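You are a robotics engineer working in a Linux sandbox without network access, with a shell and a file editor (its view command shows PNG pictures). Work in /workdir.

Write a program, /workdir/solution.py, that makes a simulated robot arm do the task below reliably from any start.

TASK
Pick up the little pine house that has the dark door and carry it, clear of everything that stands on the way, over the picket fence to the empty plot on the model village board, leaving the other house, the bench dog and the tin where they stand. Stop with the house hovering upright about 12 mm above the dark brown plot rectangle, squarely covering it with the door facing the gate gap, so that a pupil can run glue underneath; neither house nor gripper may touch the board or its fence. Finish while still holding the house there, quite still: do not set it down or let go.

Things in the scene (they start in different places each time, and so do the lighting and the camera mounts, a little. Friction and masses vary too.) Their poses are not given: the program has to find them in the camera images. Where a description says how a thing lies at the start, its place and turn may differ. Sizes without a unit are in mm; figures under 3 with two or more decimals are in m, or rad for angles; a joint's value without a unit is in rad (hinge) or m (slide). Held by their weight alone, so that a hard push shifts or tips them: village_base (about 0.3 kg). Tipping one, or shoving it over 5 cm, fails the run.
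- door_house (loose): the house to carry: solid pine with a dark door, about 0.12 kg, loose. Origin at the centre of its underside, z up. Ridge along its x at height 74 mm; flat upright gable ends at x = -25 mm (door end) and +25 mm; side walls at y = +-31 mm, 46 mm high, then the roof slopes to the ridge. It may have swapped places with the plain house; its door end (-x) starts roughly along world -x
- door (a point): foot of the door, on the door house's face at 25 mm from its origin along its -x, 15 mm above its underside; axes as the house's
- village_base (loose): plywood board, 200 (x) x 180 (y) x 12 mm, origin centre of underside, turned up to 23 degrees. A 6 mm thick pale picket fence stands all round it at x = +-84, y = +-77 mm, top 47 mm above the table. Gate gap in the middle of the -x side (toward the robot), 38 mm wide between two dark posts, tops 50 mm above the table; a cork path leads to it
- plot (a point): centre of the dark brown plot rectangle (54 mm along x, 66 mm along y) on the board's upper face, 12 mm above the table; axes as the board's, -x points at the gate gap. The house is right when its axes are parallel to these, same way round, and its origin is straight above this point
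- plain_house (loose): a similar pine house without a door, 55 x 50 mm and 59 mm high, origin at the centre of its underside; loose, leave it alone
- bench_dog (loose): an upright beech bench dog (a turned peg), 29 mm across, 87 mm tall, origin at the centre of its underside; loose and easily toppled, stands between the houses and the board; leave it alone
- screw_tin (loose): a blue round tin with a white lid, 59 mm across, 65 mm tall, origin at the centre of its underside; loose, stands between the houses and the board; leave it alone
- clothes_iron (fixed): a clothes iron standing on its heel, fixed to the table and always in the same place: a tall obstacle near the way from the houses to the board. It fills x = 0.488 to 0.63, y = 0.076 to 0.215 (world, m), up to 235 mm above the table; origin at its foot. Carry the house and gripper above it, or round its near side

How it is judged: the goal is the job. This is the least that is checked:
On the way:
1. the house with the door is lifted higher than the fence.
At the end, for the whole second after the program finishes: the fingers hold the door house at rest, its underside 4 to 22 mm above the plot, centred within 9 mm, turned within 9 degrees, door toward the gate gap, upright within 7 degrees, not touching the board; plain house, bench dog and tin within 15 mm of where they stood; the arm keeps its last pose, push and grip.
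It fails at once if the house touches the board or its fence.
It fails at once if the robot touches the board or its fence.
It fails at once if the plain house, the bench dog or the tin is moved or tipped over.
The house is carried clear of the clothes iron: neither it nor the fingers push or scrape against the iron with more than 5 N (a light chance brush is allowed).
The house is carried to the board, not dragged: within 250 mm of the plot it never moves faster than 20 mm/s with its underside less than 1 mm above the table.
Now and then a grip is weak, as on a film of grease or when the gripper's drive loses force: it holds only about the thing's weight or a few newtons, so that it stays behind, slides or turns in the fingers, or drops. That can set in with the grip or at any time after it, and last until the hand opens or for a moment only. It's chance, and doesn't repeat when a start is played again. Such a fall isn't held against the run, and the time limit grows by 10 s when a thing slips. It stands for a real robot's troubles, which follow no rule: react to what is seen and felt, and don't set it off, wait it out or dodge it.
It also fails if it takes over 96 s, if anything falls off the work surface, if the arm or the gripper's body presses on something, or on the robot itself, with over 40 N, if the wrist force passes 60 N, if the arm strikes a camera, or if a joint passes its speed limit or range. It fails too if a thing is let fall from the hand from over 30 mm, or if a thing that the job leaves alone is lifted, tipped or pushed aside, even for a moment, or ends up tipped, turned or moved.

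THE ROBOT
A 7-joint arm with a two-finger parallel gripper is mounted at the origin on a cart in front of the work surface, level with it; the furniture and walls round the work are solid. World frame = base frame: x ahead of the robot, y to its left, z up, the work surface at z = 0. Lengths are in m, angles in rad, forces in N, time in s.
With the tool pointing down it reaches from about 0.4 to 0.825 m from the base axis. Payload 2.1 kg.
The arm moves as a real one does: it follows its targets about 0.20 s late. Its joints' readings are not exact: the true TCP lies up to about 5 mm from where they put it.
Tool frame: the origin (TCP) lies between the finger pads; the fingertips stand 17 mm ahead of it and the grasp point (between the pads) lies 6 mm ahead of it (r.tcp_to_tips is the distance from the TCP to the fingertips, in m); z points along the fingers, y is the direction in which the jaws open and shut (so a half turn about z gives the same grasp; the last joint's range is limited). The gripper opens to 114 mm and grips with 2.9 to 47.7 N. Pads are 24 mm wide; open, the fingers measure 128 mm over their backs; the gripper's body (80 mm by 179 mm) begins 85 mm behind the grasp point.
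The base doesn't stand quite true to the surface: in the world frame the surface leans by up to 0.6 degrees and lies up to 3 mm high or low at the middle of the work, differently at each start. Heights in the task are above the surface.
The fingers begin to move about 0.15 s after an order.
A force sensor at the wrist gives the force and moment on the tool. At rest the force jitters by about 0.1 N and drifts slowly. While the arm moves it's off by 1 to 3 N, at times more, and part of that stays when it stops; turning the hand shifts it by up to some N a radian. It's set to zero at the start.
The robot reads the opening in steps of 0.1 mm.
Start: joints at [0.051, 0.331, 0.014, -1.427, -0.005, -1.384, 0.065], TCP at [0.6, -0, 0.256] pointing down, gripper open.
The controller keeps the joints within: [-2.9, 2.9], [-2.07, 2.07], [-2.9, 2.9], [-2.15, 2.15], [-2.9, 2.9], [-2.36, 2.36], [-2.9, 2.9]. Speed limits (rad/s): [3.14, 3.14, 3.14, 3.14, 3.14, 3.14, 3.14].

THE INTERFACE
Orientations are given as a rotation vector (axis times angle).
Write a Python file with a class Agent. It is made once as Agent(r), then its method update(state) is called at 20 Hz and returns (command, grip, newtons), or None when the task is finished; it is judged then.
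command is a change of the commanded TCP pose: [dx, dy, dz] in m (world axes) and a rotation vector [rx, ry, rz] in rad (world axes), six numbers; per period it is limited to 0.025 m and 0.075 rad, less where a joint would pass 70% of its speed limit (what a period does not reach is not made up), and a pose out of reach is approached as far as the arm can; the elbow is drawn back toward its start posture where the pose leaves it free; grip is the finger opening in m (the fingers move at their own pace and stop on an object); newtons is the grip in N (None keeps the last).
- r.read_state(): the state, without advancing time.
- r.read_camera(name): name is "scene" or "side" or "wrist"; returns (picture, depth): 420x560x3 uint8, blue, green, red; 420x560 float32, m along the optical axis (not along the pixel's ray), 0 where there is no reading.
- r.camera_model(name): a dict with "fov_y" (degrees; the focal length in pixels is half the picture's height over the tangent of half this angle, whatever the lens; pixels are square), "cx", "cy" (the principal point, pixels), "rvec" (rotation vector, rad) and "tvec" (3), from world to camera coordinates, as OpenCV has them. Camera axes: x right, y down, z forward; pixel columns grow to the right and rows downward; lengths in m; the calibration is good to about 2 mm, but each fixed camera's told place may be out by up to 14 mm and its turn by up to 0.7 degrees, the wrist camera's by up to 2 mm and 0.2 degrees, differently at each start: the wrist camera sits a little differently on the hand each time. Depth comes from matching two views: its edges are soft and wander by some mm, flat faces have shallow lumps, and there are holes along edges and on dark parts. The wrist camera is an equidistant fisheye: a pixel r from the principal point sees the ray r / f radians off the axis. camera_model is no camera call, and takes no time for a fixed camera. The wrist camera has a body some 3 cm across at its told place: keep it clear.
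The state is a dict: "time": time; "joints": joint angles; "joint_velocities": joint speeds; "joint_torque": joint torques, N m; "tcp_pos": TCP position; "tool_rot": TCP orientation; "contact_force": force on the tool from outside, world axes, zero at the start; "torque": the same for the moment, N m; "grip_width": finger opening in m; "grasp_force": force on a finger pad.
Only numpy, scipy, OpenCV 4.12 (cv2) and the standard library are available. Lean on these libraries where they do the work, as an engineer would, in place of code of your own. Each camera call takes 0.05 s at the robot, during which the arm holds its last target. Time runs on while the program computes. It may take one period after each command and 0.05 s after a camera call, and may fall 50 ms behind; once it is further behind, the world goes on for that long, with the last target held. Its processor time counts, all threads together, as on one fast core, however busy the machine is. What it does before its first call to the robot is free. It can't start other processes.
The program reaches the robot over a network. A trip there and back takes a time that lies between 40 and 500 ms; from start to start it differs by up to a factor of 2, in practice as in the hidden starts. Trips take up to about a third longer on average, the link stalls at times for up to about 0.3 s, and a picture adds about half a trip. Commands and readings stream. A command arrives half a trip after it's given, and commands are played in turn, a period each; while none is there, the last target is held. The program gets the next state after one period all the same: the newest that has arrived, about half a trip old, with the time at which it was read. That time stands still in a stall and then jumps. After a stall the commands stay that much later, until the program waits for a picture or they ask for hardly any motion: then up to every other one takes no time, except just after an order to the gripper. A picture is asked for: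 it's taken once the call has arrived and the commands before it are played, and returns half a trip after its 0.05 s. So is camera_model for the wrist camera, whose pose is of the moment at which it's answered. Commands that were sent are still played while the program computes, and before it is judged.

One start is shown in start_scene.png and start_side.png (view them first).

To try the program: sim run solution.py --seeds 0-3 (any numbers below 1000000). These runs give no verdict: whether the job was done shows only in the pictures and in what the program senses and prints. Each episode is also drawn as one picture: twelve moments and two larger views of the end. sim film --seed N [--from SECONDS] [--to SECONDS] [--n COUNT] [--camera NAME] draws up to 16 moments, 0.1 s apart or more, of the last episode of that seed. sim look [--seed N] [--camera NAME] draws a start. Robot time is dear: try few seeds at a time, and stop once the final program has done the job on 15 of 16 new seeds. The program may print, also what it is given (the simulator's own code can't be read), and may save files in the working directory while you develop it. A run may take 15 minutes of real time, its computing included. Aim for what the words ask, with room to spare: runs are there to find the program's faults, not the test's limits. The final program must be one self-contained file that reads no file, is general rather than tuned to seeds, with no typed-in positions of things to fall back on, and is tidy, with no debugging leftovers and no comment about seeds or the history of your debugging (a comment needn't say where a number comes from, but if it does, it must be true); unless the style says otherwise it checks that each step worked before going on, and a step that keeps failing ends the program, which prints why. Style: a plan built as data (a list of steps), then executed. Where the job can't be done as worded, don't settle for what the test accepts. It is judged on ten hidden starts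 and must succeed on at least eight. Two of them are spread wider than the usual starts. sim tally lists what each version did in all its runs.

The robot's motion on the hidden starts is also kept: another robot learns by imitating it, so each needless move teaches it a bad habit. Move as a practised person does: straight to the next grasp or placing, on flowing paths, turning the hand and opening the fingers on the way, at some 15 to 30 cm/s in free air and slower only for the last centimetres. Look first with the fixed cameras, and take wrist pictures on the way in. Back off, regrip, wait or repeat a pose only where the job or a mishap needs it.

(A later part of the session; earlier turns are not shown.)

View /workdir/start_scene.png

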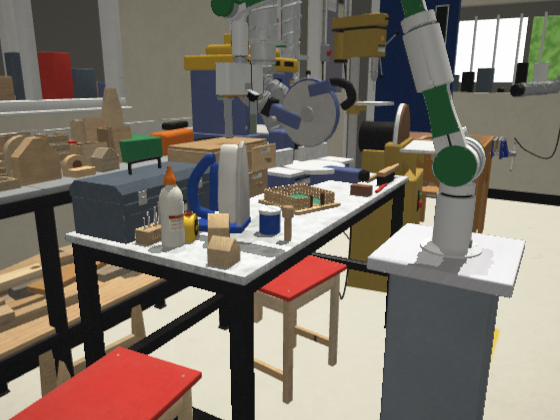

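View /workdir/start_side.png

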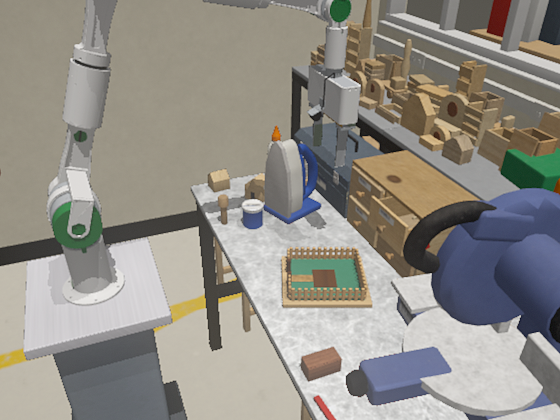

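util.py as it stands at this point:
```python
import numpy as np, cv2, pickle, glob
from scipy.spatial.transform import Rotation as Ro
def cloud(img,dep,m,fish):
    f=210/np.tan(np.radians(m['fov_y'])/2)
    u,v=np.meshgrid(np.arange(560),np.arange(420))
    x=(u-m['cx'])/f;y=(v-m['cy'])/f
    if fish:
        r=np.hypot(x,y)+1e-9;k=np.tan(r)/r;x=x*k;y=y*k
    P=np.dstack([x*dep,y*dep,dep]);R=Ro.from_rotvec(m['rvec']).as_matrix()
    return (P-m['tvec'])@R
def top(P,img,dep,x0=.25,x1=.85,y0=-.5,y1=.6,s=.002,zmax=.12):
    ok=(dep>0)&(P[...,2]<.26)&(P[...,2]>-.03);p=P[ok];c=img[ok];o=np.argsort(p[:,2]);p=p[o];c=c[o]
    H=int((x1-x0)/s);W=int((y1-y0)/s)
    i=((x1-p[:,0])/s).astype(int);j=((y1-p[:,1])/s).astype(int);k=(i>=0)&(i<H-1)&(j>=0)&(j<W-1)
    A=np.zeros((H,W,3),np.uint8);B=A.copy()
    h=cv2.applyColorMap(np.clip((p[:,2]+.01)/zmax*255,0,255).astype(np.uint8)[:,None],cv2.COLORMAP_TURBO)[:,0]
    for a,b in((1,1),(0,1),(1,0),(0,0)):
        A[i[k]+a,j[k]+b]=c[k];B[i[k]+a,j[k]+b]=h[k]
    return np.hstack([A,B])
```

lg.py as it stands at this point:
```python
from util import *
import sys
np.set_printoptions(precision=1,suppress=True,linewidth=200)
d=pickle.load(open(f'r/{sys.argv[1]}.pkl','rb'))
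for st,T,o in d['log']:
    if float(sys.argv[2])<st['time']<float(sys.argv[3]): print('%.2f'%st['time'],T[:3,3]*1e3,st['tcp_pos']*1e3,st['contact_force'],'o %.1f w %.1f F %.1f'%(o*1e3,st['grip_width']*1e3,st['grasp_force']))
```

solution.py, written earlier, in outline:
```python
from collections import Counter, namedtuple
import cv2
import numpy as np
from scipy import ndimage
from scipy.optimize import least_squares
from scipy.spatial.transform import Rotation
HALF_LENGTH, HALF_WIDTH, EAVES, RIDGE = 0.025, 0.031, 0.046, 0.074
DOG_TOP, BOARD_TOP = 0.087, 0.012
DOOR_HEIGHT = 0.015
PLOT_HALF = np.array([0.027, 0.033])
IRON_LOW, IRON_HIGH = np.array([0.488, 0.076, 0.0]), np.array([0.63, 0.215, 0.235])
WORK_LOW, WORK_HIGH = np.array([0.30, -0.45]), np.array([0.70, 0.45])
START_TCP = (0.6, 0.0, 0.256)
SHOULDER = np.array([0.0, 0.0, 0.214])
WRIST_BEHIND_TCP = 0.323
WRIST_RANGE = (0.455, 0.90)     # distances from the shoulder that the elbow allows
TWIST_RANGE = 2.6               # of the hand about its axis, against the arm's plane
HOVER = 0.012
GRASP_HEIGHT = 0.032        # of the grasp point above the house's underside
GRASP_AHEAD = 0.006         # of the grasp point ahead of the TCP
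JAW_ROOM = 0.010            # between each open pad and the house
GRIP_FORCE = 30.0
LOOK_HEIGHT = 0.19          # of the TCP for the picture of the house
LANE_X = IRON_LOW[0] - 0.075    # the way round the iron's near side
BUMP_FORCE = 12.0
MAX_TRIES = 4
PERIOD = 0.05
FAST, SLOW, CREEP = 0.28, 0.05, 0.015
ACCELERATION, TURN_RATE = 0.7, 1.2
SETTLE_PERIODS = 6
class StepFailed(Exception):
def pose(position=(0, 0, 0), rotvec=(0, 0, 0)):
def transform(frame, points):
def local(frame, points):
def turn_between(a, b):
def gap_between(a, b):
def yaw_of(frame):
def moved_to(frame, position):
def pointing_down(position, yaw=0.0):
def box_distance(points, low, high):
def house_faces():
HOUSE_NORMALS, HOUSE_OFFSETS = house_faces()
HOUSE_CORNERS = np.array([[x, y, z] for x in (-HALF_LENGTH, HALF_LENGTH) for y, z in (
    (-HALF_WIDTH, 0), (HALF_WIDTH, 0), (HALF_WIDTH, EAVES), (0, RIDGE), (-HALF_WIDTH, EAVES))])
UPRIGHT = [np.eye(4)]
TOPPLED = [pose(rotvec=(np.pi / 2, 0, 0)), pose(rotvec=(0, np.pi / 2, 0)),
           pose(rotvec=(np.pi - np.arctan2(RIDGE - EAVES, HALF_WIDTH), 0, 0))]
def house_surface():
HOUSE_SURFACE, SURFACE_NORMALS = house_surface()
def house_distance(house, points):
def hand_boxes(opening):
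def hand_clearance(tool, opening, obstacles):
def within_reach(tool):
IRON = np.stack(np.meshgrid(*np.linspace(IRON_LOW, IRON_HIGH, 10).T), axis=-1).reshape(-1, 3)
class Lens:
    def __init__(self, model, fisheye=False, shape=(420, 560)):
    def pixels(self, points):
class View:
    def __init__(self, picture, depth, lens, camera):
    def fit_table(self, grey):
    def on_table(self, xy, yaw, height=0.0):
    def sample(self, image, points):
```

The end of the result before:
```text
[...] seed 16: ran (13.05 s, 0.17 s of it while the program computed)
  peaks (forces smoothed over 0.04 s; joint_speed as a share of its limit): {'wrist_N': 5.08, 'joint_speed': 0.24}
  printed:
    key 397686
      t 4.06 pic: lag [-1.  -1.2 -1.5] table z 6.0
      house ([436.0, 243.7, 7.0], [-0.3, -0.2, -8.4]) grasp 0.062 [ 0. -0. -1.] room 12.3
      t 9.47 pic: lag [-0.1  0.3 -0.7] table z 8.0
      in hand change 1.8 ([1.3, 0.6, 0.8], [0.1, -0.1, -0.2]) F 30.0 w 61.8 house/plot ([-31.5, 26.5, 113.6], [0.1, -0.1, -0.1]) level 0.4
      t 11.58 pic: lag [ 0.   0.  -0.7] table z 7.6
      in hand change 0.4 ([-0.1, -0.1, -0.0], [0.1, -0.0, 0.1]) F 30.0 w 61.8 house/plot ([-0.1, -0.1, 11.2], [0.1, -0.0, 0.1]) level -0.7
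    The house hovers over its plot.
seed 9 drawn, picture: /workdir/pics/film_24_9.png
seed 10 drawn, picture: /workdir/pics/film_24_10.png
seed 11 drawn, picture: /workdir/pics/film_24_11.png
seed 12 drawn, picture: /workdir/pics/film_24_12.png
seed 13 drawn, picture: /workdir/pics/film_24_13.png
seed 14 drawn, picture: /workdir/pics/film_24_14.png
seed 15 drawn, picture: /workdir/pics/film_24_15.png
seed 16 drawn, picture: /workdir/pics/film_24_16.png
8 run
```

```bash
cd /workdir; cat > ov.py <<'E'
from util import *
import sys, solution as S
L=S.Lens(pickle.load(open('e/423474.pkl','rb'))['w2'][1],True)
out=[]
for k in sys.argv[1:]:
    d=pickle.load(open(f'r/{k}.pkl','rb'));n,(im,de),cam,tool,t,_=[p for p in d['pics'] if p[0]=='wrist'][-1]
    im=cv2.resize(np.clip(im*1.6,0,255).astype(np.uint8),None,fx=2,fy=2,interpolation=cv2.INTER_CUBIC)
    def dr(P,c):
        P=np.vstack([np.linspace(a,b,12) for a,b in zip(P,np.roll(P,-1,0))]);px=L.pixels(S.local(cam,P))*2+.5
        for p in px: cv2.circle(im,tuple(np.round(p).astype(int).tolist()),1,c,-1)
    dr(S.transform(d['plot'],np.array([[1,1,0],[1,-1,0],[-1,-1,0],[-1,1,0]])*[.027,.033,0]),(0,255,255))
    C=S.transform(tool@d['held'],S.HOUSE_CORNERS);dr(C[:5],(255,0,255));dr(C[5:],(255,255,0))
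    out.append(im[300:740,280:720])
while len(out)%4: out.append(out[0]*0)
cv2.imwrite('a.png',np.vstack([np.hstack(out[i:i+4]) for i in range(0,len(out),4)]))
E
python3 ov.py 387693 411543 410347 392688 389339 434038 392037 397686; sim film --seed 14 --from 5 --to 10 --n 12 --camera scene
```

View /workdir/a.png

```text
picture: /workdir/pics/part_0_14.png
```

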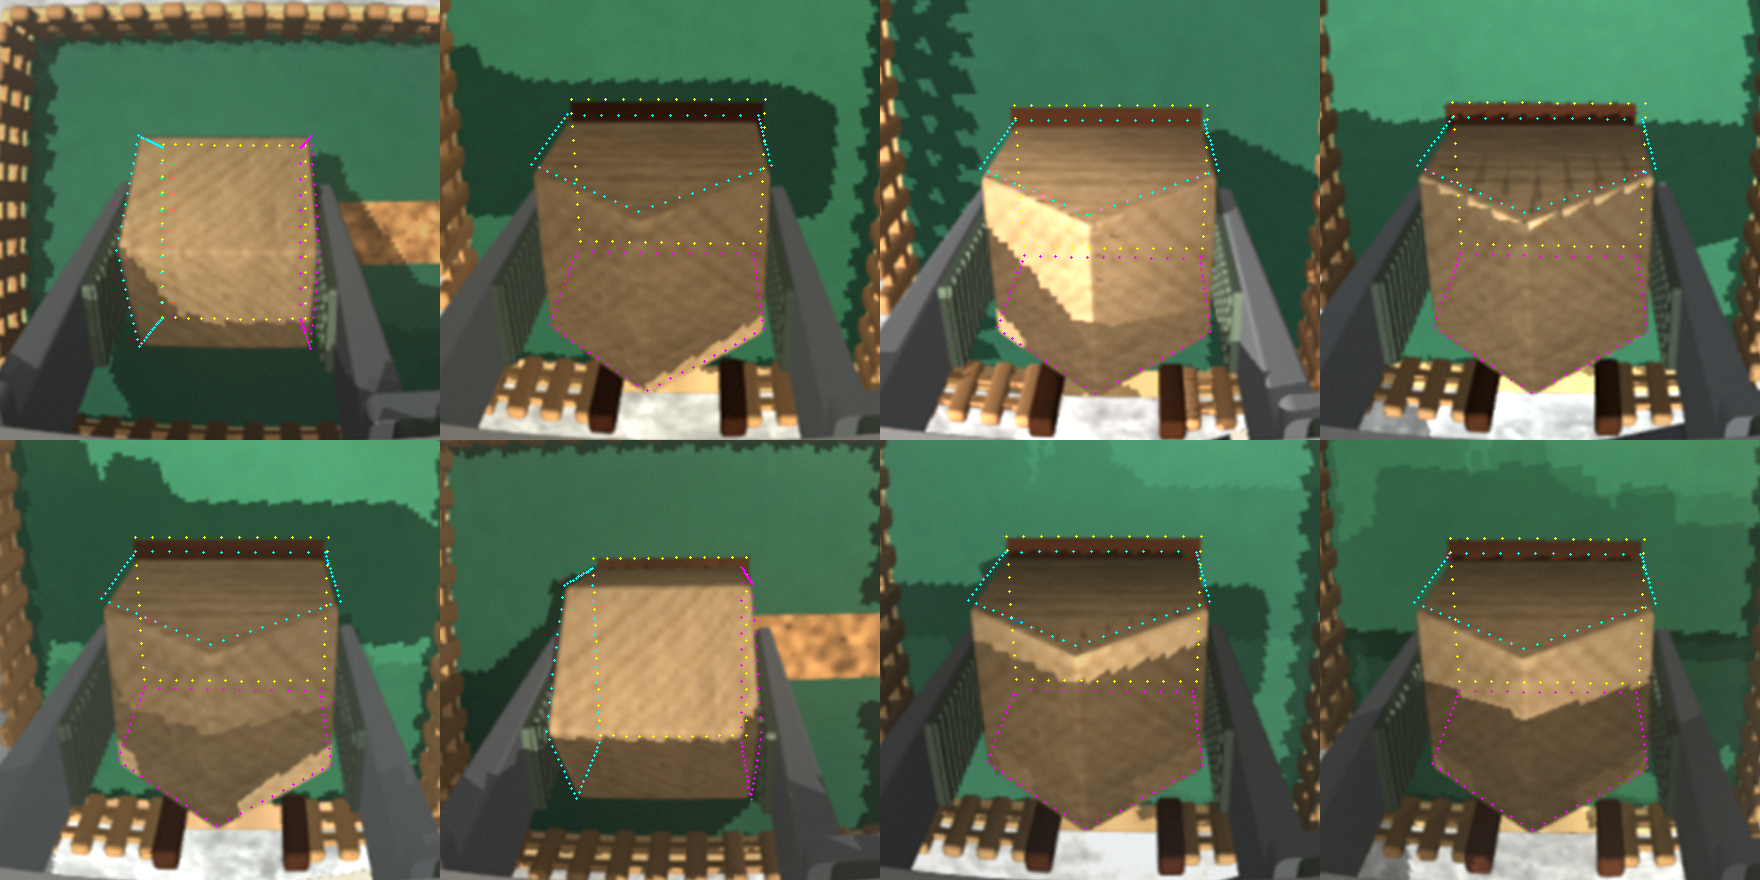

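```bash
cd /workdir; cat > inj_tail.py <<'E'

_Dbg=Agent
class Agent(_Dbg):
    n=None; done=False
    def carry_to_board(s):
        if not s.done: s.n=0; s.done=True
        yield from super().carry_to_board()
    def update(s,st):
        o=super().update(st)
        if o and s.n is not None:
            s.n+=1
            if AT<=s.n<AT+DUR: o=(o[0],s.grasp.width+GAP,o[2])
            if s.n==AT: print('  INJECT',st['time'],s.target[:3,3])
        return o
E
mk(){ (cat solution.py dbg_tail.py; echo "AT,DUR,GAP=$1"; cat inj_tail.py) > inj.py; }
mk 1,14,0.003; sim run inj.py --seeds 12
mk 14,1,0.001; sim run inj.py --seeds 15
mk 15,8,0.003; sim run inj.py --seeds 16-17
mk 24,8,0.003; sim run inj.py --seeds 13
```

```text
seed 12: ran (18.96 s, 0.14 s of it while the program computed)
  peaks (forces smoothed over 0.04 s; joint_speed as a share of its limit): {'wrist_N': 5.55, 'joint_speed': 0.23}
  printed:
    key 392688
      t 4.12 pic: lag [ 0.2 -2.3 -1.3] table z 6.2
      house ([423.3, 278.4, 6.7], [-0.1, -0.7, -13.3]) grasp 0.062 [ 0. -0. -1.] room 34.5
      INJECT 6.175 [0.42279027 0.2785051  0.04510541]
    7.5 s, carry_to_board: the house is not squarely between the fingers
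      t 9.90 pic: lag [ 0.3 -0.3 -0.4] table z 7.2
      house ([421.8, 277.1, 7.7], [-0.1, -0.8, -13.1]) grasp 0.062 [ 0. -0. -1.] room 32.9
      t 15.16 pic: lag [-0.   0.2 -0.6] table z 8.4
      in hand change 1.1 ([0.0, 0.5, -0.9], [0.1, 0.0, 0.1]) F 29.9 w 61.8 house/plot ([-21.4, 46.2, 116.8], [0.1, 0.0, 0.2]) level 6.3
      t 17.49 pic: lag [ 0.   0.1 -0.7] table z 8.1
      in hand change 0.3 ([-0.0, -0.1, -0.1], [-0.1, -0.1, 0.1]) F 29.9 w 61.8 house/plot ([-0.0, -0.0, 11.2], [-0.1, -0.1, 0.1]) level -1.1
    The house hovers over its plot.
seed 12 drawn, picture: /workdir/pics/film_25_12.png
1 run
seed 15: ran (20.67 s, 0.17 s of it while the program computed)
  peaks (forces smoothed over 0.04 s; joint_speed as a share of its limit): {'wrist_N': 5.49, 'joint_speed': 0.3}
  printed:
    key 392037
      t 4.02 pic: lag [-0.8 -1.2 -1.5] table z 3.7
      house ([366.0, 291.8, 4.5], [0.5, -0.2, -9.2]) grasp 0.062 [ 0. -0. -1.] room 67.1
      INJECT 6.7167 [0.3688433  0.27555187 0.15713635]
    7.3 s, carry_to_board: the house is not squarely between the fingers
      t 9.72 pic: lag [ 0.   0.1 -0.5] table z 4.8
    9.7 s, locate_house: neither gable of the fallen house shows
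      t 11.43 pic: lag [ 0.1 -0.1 -0.4] table z 5.8
      house ([369.2, 255.2, 5.1], [0.7, -0.2, -31.3]) grasp 0.062 [ 0. -0. -1.] room 43.2
      t 17.08 pic: lag [ 0.4  0.6 -1.6] table z 1.4
      in hand change 3.4 ([3.0, 1.5, 0.1], [-0.2, -0.2, -0.1]) F 30.0 w 61.8 house/plot ([-18.2, 27.2, 128.8], [-0.2, -0.1, -0.0]) level 11.4
      t 19.23 pic: lag [-0.2  0.1 -1.3] table z 0.8
      in hand change 0.3 ([-0.2, 0.0, -0.0], [0.0, 0.0, 0.2]) F 30.0 w 61.8 house/plot ([-0.5, 0.1, 10.6], [-0.0, 0.1, 0.2]) level -0.5
    The house hovers over its plot.
seed 15 drawn, picture: /workdir/pics/film_26_15.png
1 run
seed 16: ran (17.15 s, 0.31 s of it while the program computed)
  peaks (forces smoothed over 0.04 s; joint_speed as a share of its limit): {'wrist_N': 5.14, 'joint_speed': 0.23}
  printed:
    key 397686
      t 4.02 pic: lag [-0.9 -1.2 -1.5] table z 6.0
      house ([436.3, 243.8, 6.9], [-0.3, -0.2, -8.3]) grasp 0.062 [ 0. -0. -1.] room 8.1
      INJECT 6.8833 [0.43039521 0.23927428 0.16584818]
    7.9 s, carry_to_board: the house is not squarely between the fingers
      t 10.38 pic: lag [-0.1  0.4 -0.5] table z 7.2
    10.4 s, locate_house: no grasp has both room and reach
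      t 12.10 pic: lag [ 0.1  0.  -0.4] table z 7.1
    12.1 s, locate_house: no grasp has both room and reach
    12.1 s, reach_over_house: there is nowhere left to look for the house
      t 13.82 pic: lag [ 0.8  0.1 -0.3] table z 7.1
    13.8 s, locate_house: no grasp has both room and reach
      t 15.62 pic: lag [ 0.  -0.  -0.4] table z 6.8
    15.6 s, locate_house: no grasp has both room and reach
    Giving up: locate_house keeps failing.
seed 17: ran (19.76 s, 0.44 s of it while the program computed)
  peaks (forces smoothed over 0.04 s; joint_speed as a share of its limit): {'wrist_N': 3.35, 'joint_speed': 0.55}
  printed:
    key 439825
      t 4.20 pic: lag [-0.1 -0.4 -0.6] table z 7.6
      house ([425.7, 160.6, 8.2], [0.2, -0.5, 4.6]) grasp 0.05 [ 0.   -0.56 -0.83] room 17.2
      INJECT 8.125 [0.42333554 0.1556957  0.18358753]
    9.2 s, carry_to_board: the house is not squarely between the fingers
      t 12.38 pic: lag [-0.3 -0.3 -0.5] table z 7.5
    12.4 s, locate_house: neither gable of the fallen house shows
      t 14.01 pic: lag [ 0.   0.5 -0.5] table z 7.8
    14.0 s, locate_house: no grasp has both room and reach
      t 15.63 pic: lag [-0.   0.4 -0.6] table z 8.3
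    15.6 s, locate_house: no grasp has both room and reach
    15.6 s, reach_over_house: there is nowhere left to look for the house
      t 18.19 pic: lag [-0.  -0.1 -0.4] table z 9.1
    18.2 s, locate_house: no grasp has both room and reach
    Giving up: locate_house keeps failing.
seed 16 drawn, picture: /workdir/pics/film_28_16.png
seed 17 drawn, picture: /workdir/pics/film_28_17.png
2 run
seed 13: ran (24.61 s, 0.2 s of it while the program computed)
  peaks (forces smoothed over 0.04 s; joint_speed as a share of its limit): {'wrist_N': 5.45, 'joint_speed': 0.62}
  printed:
    key 389339
      t 5.09 pic: lag [ 0.2 -0.3 -0.4] table z 7.7
      house ([483.8, 330.2, 8.3], [0.2, -0.1, -34.3]) grasp 0.062 [ 0. -0. -1.] room 21.1
      INJECT 8.7417 [0.41547984 0.19680539 0.17112122]
    9.9 s, carry_to_board: the house is not squarely between the fingers
      t 12.81 pic: lag [ 0.1  0.5 -0.4] table z 7.1
    12.8 s, locate_house: neither gable of the fallen house shows
      t 14.53 pic: lag [ 0.   0.8 -0.6] table z 7.1
      house ([438.6, 155.0, 7.3], [0.0, -0.1, -44.5]) grasp 0.062 [ 0.2  -0.   -0.98] room 12.6
      t 20.54 pic: lag [-0.2  0.9 -0.6] table z 6.7
      in hand change 4.0 ([-3.7, 0.5, -0.6], [0.2, 0.1, 0.3]) F 30.0 w 61.8 house/plot ([-44.5, 45.4, 126.2], [0.2, 0.2, 0.4]) level 4.7
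      t 23.05 pic: lag [ 0.2  0.1 -0.4] table z 4.9
      in hand change 0.4 ([-0.3, 0.1, -0.0], [0.1, 0.0, -0.1]) F 30.0 w 61.8 house/plot ([-0.2, 0.2, 11.6], [0.1, 0.0, -0.1]) level -2.1
    The house hovers over its plot.
seed 13 drawn, picture: /workdir/pics/film_29_13.png
1 run
```

```bash
cd /workdir; cat > sh2.py <<'E'
from util import *
import sys
rows=[]
for k in sys.argv[1:]:
    d=pickle.load(open(f'r/{k}.pkl','rb'));ims=[np.clip(p[1][0][:340]*1.4,0,255).astype(np.uint8) for p in d['pics'] if p[0]=='wrist'][:3]
    while len(ims)%3: ims.append(ims[0]*0)
    rows+=[np.hstack(ims)]
cv2.imwrite('a.png',np.vstack(rows))
E
python3 sh2.py 392037 397686 439825 389339; python3 lg.py 392688 6 8.6
```

View /workdir/a.png

```text
6.03 [422.8 278.5  44.7] [422.9 278.6  44.7] [-0.3  0.3  0.1] o 0.0 w 66.3 F 0.0
6.08 [422.8 278.5  44.7] [423.  278.7  44.6] [-0.   0.1  4.6] o 0.0 w 61.8 F 30.0
6.12 [422.8 278.5  44.7] [423.  278.7  44.6] [0.3 0.6 2.5] o 0.0 w 61.8 F 30.0
6.17 [422.8 278.5  44.7] [423.  278.7  44.6] [0.6 0.9 3. ] o 0.0 w 61.8 F 30.0
6.22 [422.8 278.5  45.1] [423.  278.7  44.6] [0.6 1.  3.5] o 0.0 w 61.8 F 30.0
6.28 [422.8 278.5  46.3] [423.  278.7  44.6] [0.9 1.2 4.3] o 0.0 w 61.8 F 30.0
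6.33 [422.8 278.5  48.9] [423.  278.7  44.6] [1.2 1.2 4.4] o 0.0 w 61.8 F 30.0
6.38 [422.8 278.5  53.2] [423.  278.7  44.6] [1.  1.2 4.8] o 0.0 w 61.8 F 30.0
6.42 [422.8 278.5  59.3] [423.  278.7  44.6] [0.9 1.  5. ] o 0.0 w 61.8 F 30.0
6.47 [422.8 278.5  67.2] [423.  278.7  44.5] [0.9 1.  5.6] o 0.0 w 61.8 F 30.0
6.53 [422.8 278.5  76.8] [423.  278.7  44.5] [0.5 0.9 5.8] o 0.0 w 61.8 F 30.0
6.58 [422.8 278.5  88.2] [423.  278.7  44.5] [0.5 0.8 5.7] o 0.0 w 61.8 F 30.0
6.62 [422.8 278.5 101. ] [423.  278.7  44.6] [0.6 1.  5.1] o 0.0 w 61.8 F 30.0
6.67 [422.8 278.5 114.7] [422.9 278.6  44.6] [1.1 1.1 3. ] o 0.0 w 62.0 F 4.9
6.72 [422.7 277.8 128.4] [421.5 277.7  44.3] [-0.2  0.   0.6] o 0.0 w 63.8 F 0.1
6.78 [422.4 276.2 141. ] [421.  277.1  44.6] [0.3 0.5 0.6] o 0.0 w 64.6 F 0.2
6.83 [421.9 273.4 152. ] [420.2 276.6  46. ] [-0.6  0.4 -0.7] o 0.0 w 64.9 F 0.1
6.88 [421.1 269.4 160.6] [420.2 276.5  49.8] [-0.1  0.6 -0.4] o 0.0 w 65.0 F 0.0
6.92 [420.2 264.2 166.7] [420.7 276.7  55.5] [0.  1.5 0.2] o 0.0 w 65.0 F 0.0
6.97 [419.  257.7 170.3] [421.3 277.1  63. ] [ 0.6  1.1 -0.5] o 0.0 w 65.0 F 0.0
7.03 [417.6 249.8 171.1] [421.6 277.4  71.9] [ 0.2  0.2 -0.4] o 0.0 w 65.0 F 0.0
7.08 [416.2 240.5 171.1] [421.8 277.5  82. ] [ 1.3  0.3 -0.1] o 0.0 w 65.0 F 0.0
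7.12 [415.1 229.3 171.1] [422.  277.6  93.3] [-0.9  0.4  0.2] o 0.0 w 65.0 F 0.0
7.17 [414.2 216.6 171.1] [422.2 277.5 105.4] [-1.9 -0.1  0.2] o 0.0 w 65.0 F 0.0
7.22 [413.6 203.  171.1] [422.3 276.9 117.5] [-1.4  0.2  0.4] o 0.0 w 65.0 F 0.0
7.28 [413.2 189.  171.1] [422.1 275.6 129.2] [-1.4 -0.3  0. ] o 0.0 w 65.0 F 0.0
7.33 [413.  175.  171.1] [421.5 273.5 139.7] [ 0.3 -1.   0.7] o 0.0 w 65.0 F 0.0
7.37 [413.  161.  171.1] [420.6 271.3 147.3] [ 0.1 -0.3  0.7] o 0.0 w 65.0 F 0.0
7.42 [413.  147.  171.1] [419.2 267.8 154.6] [ 1.  -1.   1.8] o 0.0 w 62.1 F 0.0
7.47 [413.  133.  171.1] [418.2 261.9 161.4] [-0.3  0.9  1.6] o 0.0 w 55.7 F 0.0
7.53 [413.  133.  171.1] [419.  255.1 165.8] [1.3 0.9 0.6] o 0.0 w 49.2 F 0.0
7.58 [413.  133.  171.1] [418.  246.2 168.1] [0.6 0.4 1.3] o 0.0 w 42.6 F 0.0
7.62 [413.  133.  171.1] [417.  236.  169.4] [-0.7  1.   2.2] o 0.0 w 36.0 F 0.0
7.67 [413.  133.  171.1] [416.3 224.7 170.2] [ 0.  -0.1  0.3] o 0.0 w 29.2 F 0.0
7.72 [413.  133.  171.1] [415.8 212.5 170.8] [0.1 0.5 0.4] o 0.0 w 22.5 F 0.0
7.78 [413.  133.  171.1] [415.3 199.5 171.2] [0.5 0.2 0.2] o 0.0 w 15.8 F 0.0
7.83 [413.  133.  171.1] [415.  186.1 171.4] [0.  1.1 0.6] o 0.0 w 9.0 F 0.0
7.88 [413.  133.  171.1] [414.9 172.5 171.5] [ 1.3  0.2 -0.8] o 0.0 w 3.4 F 0.0
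7.92 [413.  133.  171.1] [414.8 158.9 171.7] [-0.2  0.3  1.4] o 0.0 w 1.2 F 0.0
7.97 [413.  133.  171.4] [414.9 148.  171.7] [-0.6  0.7  0.4] o 82.0 w 0.5 F 0.0
8.02 [413.  133.  172.6] [414.3 137.5 172. ] [-0.3 -4.1 -0.1] o 82.0 w 0.4 F 0.0
8.07 [413.  133.  175.2] [413.2 137.  171.4] [-0.8  0.4 -0.2] o 82.0 w 0.4 F 0.0
8.12 [413.  133.  178.9] [412.8 136.1 171.2] [-0.4 -0.4 -0.4] o 82.0 w 0.4 F 0.0
8.18 [413.  133.6 183. ] [412.7 135.9 171.1] [ 0.2 -0.3 -0.1] o 82.0 w 0.4 F 0.0
8.22 [412.8 137.1 186.2] [412.4 136.1 170.9] [-0.1  0.4 -0.4] o 82.0 w 0.4 F 0.0
8.28 [412.6 142.8 188.3] [412.5 136.4 170.8] [ 0.1 -0.1  0.1] o 82.0 w 0.4 F 0.0
8.32 [412.3 150.5 189.5] [412.7 136.3 170.7] [-0.3  0.  -0.1] o 82.0 w 0.4 F 0.0
8.38 [412. 160. 190.] [413.2 135.8 170.7] [-0.3 -0.2 -0.2] o 82.0 w 0.4 F 0.0
8.43 [411.6 171.2 190. ] [413.7 135.3 170.9] [-0.3  0.1  0.3] o 82.0 w 0.4 F 0.0
8.47 [411.1 184.  190. ] [414.1 134.6 171.2] [ 0.2  0.8 -0.2] o 82.0 w 3.4 F 0.0
8.52 [410.6 197.6 190. ] [413.1 133.5 171.6] [-0.2 -0.5 -0.5] o 82.0 w 7.8 F 0.0
8.57 [410.1 211.  190. ] [411.3 132.6 173. ] [-0.6 -0.3 -0.4] o 82.0 w 15.1 F 0.0
```

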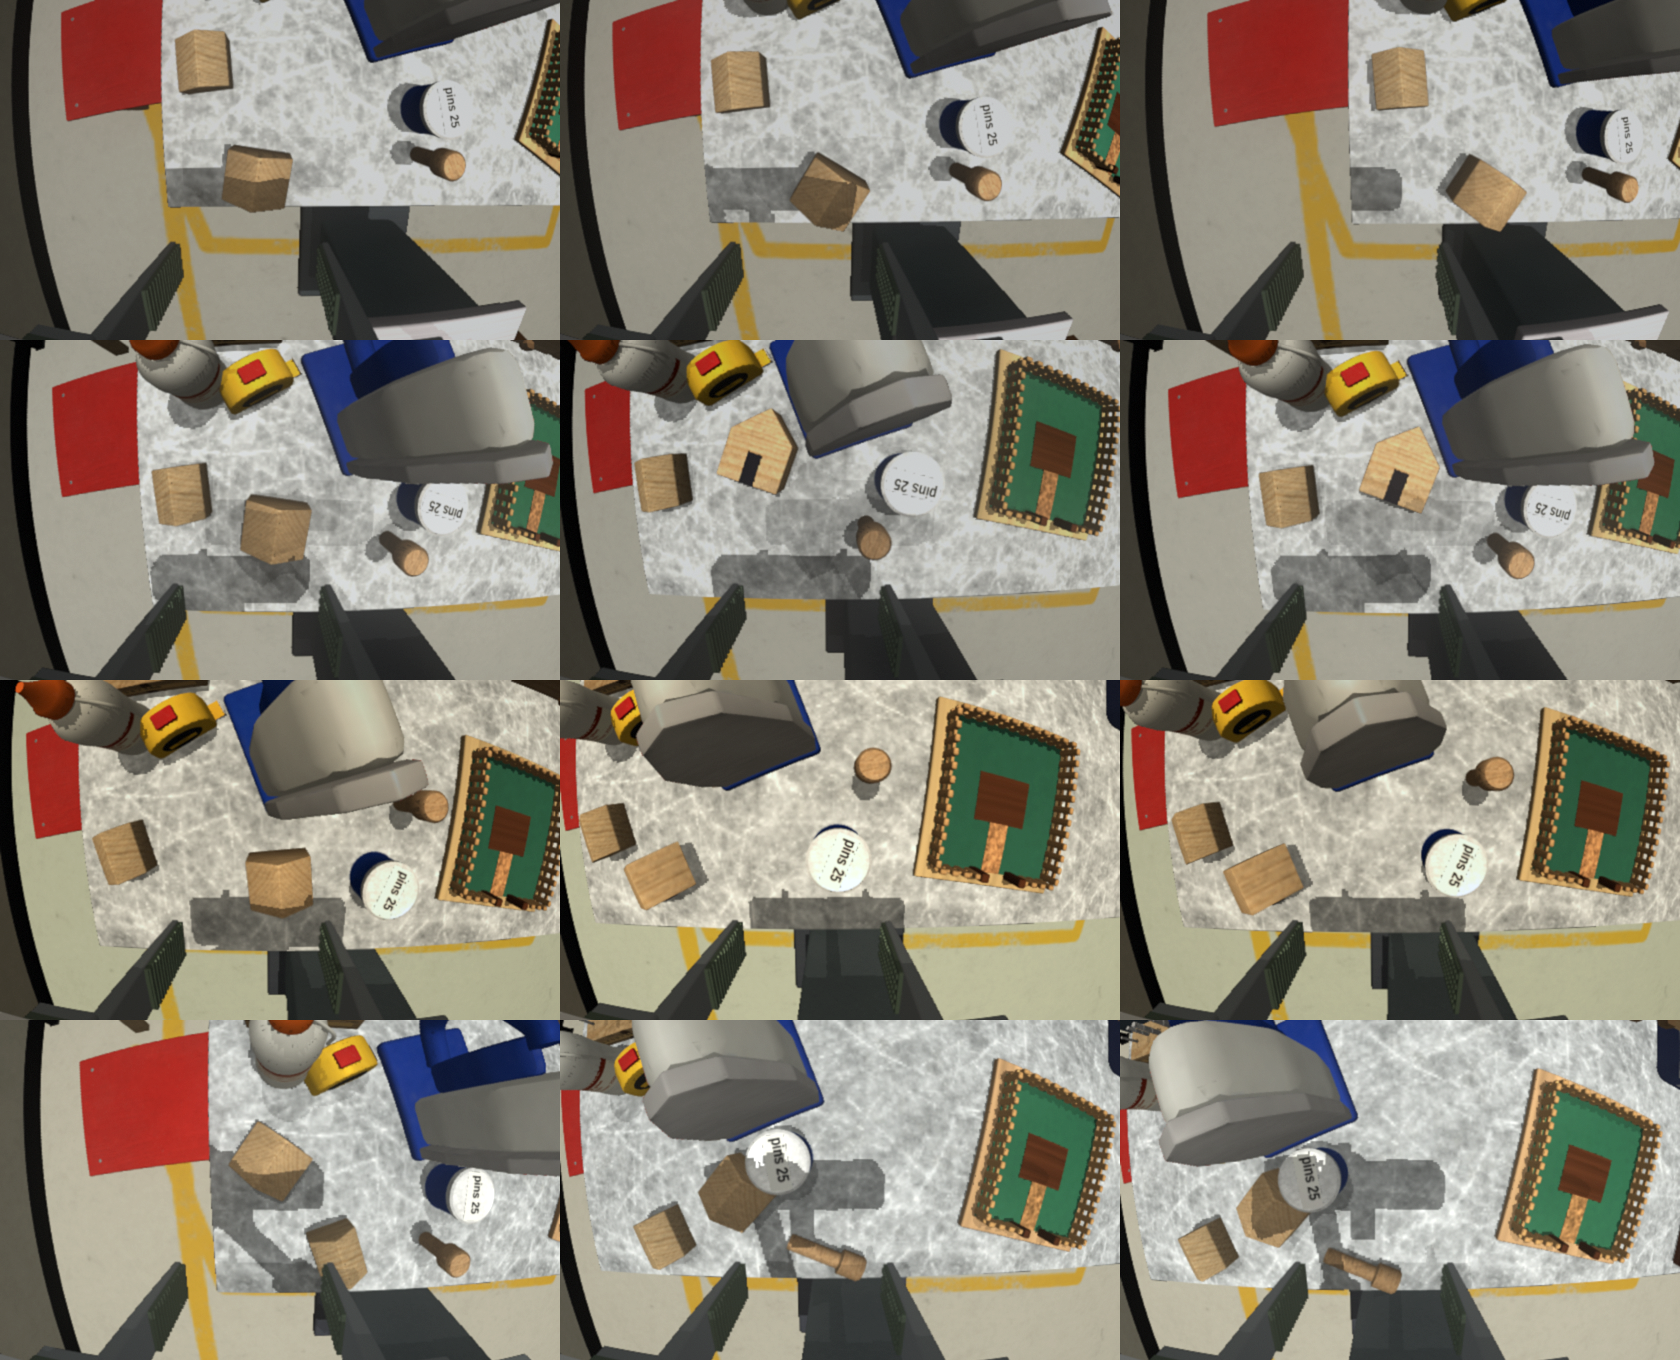

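```bash
cd /workdir; cat > feas.py <<'E'
from util import *
import solution as S
L=S.Lens(pickle.load(open('e/423474.pkl','rb'))['w2'][1],True)
d=pickle.load(open('r/392037.pkl','rb'));n,(im,de),cam,tool,t,_=d['pics'][0]
Ls=S.Lens(d['models']['side']);Vs=S.View(im,de,Ls,cam);plot=S.find_plot(Vs);npl=S.obstacles_round_plot(Vs,plot)
e=pickle.load(open('e/410347.pkl','rb'));V=S.View(*e['w2'][0],L,L.told_pose);tool=S.pose(e['st2']['tcp_pos'],e['st2']['tool_rot'])
ob=np.vstack([S.obstacles_round_house(V,tool,S.pose((.5,y,-.2))) for y in (.25,)])
ob=ob[(ob[:,0]>.525)|(S.box_distance(ob,S.IRON_LOW,S.IRON_HIGH)<0.002)]
print(plot[:3,3],np.degrees(S.yaw_of(plot)))
for yaw in (-45,-25,0,25,45):
    print('yaw',yaw)
    for x in np.arange(.50,.35,-.02):
        row=''
        for y in np.arange(.38,.11,-.03):
            h=S.pose((x,y,.001),(0,0,np.radians(yaw)))
            if S.house_distance(h,ob).min()<.02: row+='    .     ';continue
            g=S.choose_grasp(h,ob,plot@S.pose((0,0,.012)),npl,S.pointing_down((.42,y,.19)))
            row+= '   XXX    ' if g is None else ' %s%.1f %3d '%('B' if g.width>.06 else 'A',np.arccos(-g.tool[2,2]),1000*S.hand_clearance(h@g.tool,g.width+.02,ob))
        print('%.2f'%x,row)
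E
python3 feas.py
```

```text
[ 0.47651021 -0.15611328  0.00264862] -21.345274493339065
yaw -45
0.50  B0.2  23  B0.2  20     .         .         .         .         .         .         .         .     
0.48  B0.2  38  B0.0  25  A0.2  20  A0.0  11    XXX       XXX        .         .         .         .     
0.46  A0.0  16  B0.0  39  A0.0  16  A0.0  20  B0.2  13    XXX        .         .         .         .     
0.44  A0.0  30  A0.0  20  A0.0  31  A0.0  30  B0.2  27  B0.2   6    XXX        .         .        XXX    
0.42  A0.0  46  A0.0  40  A0.0  47  A0.0  44  A0.0  23  B0.2  20  B0.2  14  B0.0   5    XXX       XXX    
0.40  A0.0  64  A0.0  60  A0.0  65  A0.0  58  A0.0  37  A0.0  16  B0.0  18  B0.0  22    XXX       XXX    
0.38  A0.0  83  A0.0  80  A0.0  84  A0.0  72  A0.0  51  A0.0  30  A0.0  20  B0.2   1  A0.2   4  B0.4   8 
0.36  A0.0 102  A0.0 100  A0.0 103  A0.0  86  A0.0  65  A0.0  46  A0.2  23  A0.2  14  A0.2  21  A0.2  14 
yaw -25
0.50  B0.2  22  B0.2  11  B0.2  17     .         .         .         .         .         .         .     
0.48  B0.2  37  B0.2  27  B0.0  18  B0.2  29  B0.2  15     .         .         .         .         .     
0.46  B0.0  19  B0.2  44  B0.0  25  B0.0  30  B0.2  21  A0.4   8     .         .         .         .     
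0.44  B0.0  36  B0.0  28  B0.0  39  B0.0  32  B0.2  25  A0.4  10    XXX        .         .        XXX    
0.42  B0.0  54  B0.0  48  B0.0  55  B0.0  40  B0.2  33  B0.2  18  A0.6   7    XXX     B0.0   6  A0.0   3 
0.40  B0.0  72  B0.0  68  B0.0  72  B0.0  43  B0.0  16  A0.0  18  A0.0   5  B0.0   3    XXX       XXX    
0.38  B0.0  91  B0.0  88  B0.0  78  B0.0  52  B0.0  33  B0.0  21  A0.0  23  A0.2  10  B0.2  10  B0.2   5 
0.36  B0.0 110  B0.0 106  B0.0  88  B0.0  66  B0.0  52  A0.0  54  A0.2  41  A0.2  29  B0.2  27  A0.4   3 
yaw 0
0.50  B0.0  12  B0.2   6  B0.2   6  B0.2  14    XXX        .         .         .         .         .     
0.48  B0.0  17  B0.2  22  B0.2  22  B0.2  26    XXX        .         .         .         .         .     
0.46  B0.0  21  B0.2  40  B0.2  40  B0.2  30  B0.2  12  B0.2  12     .         .         .         .     
0.44  B0.0  33  B0.0  23  B0.0  23  B0.0  27  B0.0  12  B0.2  18  A0.4  14  A0.6   4    XXX     A0.4   2 
0.42  B0.0  49  B0.0  42  B0.0  42  B0.0  42  B0.0  32  B0.0  12  A0.4  21  A0.6  13  A0.8   1    XXX    
0.40  B0.0  67  B0.0  62  B0.0  62  B0.0  59  B0.0  48  B0.0  21  A0.4  25  A0.6  15  A0.2   2  A0.2   2 
0.38  B0.0  86  B0.0  82  B0.0  82  B0.0  77  B0.0  53  B0.0  23  A0.0  22  A0.2  22  A0.2  22  A0.4  22 
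0.36  B0.0 105  B0.0 101  B0.0 101  B0.0  86  B0.0  59  B0.2  22  A0.2  43  A0.2  42  A0.4  42  B0.2   4 
yaw 25
0.50  A0.0  24     .         .         .        XXX        .         .         .         .         .     
0.48  A0.0  37  B0.2  27  B0.2  16  B0.2  21  A0.6   3  A0.0  11     .         .         .         .     
0.46  B0.0  18  B0.0  26  B0.2  33  B0.2  30  A0.2  16  A0.0  16     .         .         .         .     
0.44  B0.0  38  B0.0  43  B0.0  22  B0.0  21  B0.0  11  A0.0  24     .         .      A0.6   9    XXX    
0.42  B0.0  58  B0.0  56  B0.0  40  B0.0  39  B0.0  19  A0.0  22  A0.0  15  A0.4  22  A0.6  18  A0.8   7 
0.40  B0.0  78  B0.0  70  B0.0  59  B0.0  55  B0.0  29  B0.0  18  B0.0  23  A0.2  16  A0.6  25  A0.2  10 
0.38  B0.0  98  B0.0  87  B0.0  78  B0.0  65  B0.0  44  B0.0  38  A0.0  32  B0.2   7  A0.8  57    XXX    
0.36  B0.0 118  B0.0 106  B0.0  98  B0.0  78  B0.0  62  B0.2  25  B0.2  23  B0.2  18    XXX       XXX    
yaw 45
0.50  A0.2  23  A0.0  16     .         .         .         .         .         .         .         .     
0.48  A0.2  38  A0.0  25  A0.2  27  A0.4  24  A0.6  22     .         .         .         .         .     
0.46  A0.0  27  A0.0  39  A0.0  23  B0.0  20  A0.2  13  A0.4  23     .         .         .         .     
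0.44  A0.0  46  A0.0  55  A0.0  37  A0.0  18  A0.2  27  A0.0  28  A0.4  18     .         .        XXX    
0.42  A0.0  66  A0.0  72  A0.0  52  A0.0  29  B0.0  23  A0.2  20  A0.2  14  A0.2  23    XXX       XXX    
0.40  A0.0  86  A0.0  87  A0.0  64  A0.0  43  A0.0  22  B0.0  16  A0.0  18  A0.0  22    XXX       XXX    
0.38  A0.0 105  A0.0 100  A0.0  78  A0.0  57  A0.0  37  A0.0  31  A0.0  36  A0.2   1  B0.2   4  A0.2   8 
0.36  A0.0 122  A0.0 114  A0.0  92  A0.0  71  A0.0  55  A0.0  51  A0.2  31  B0.2  14  B0.2  21  B0.2  14
```

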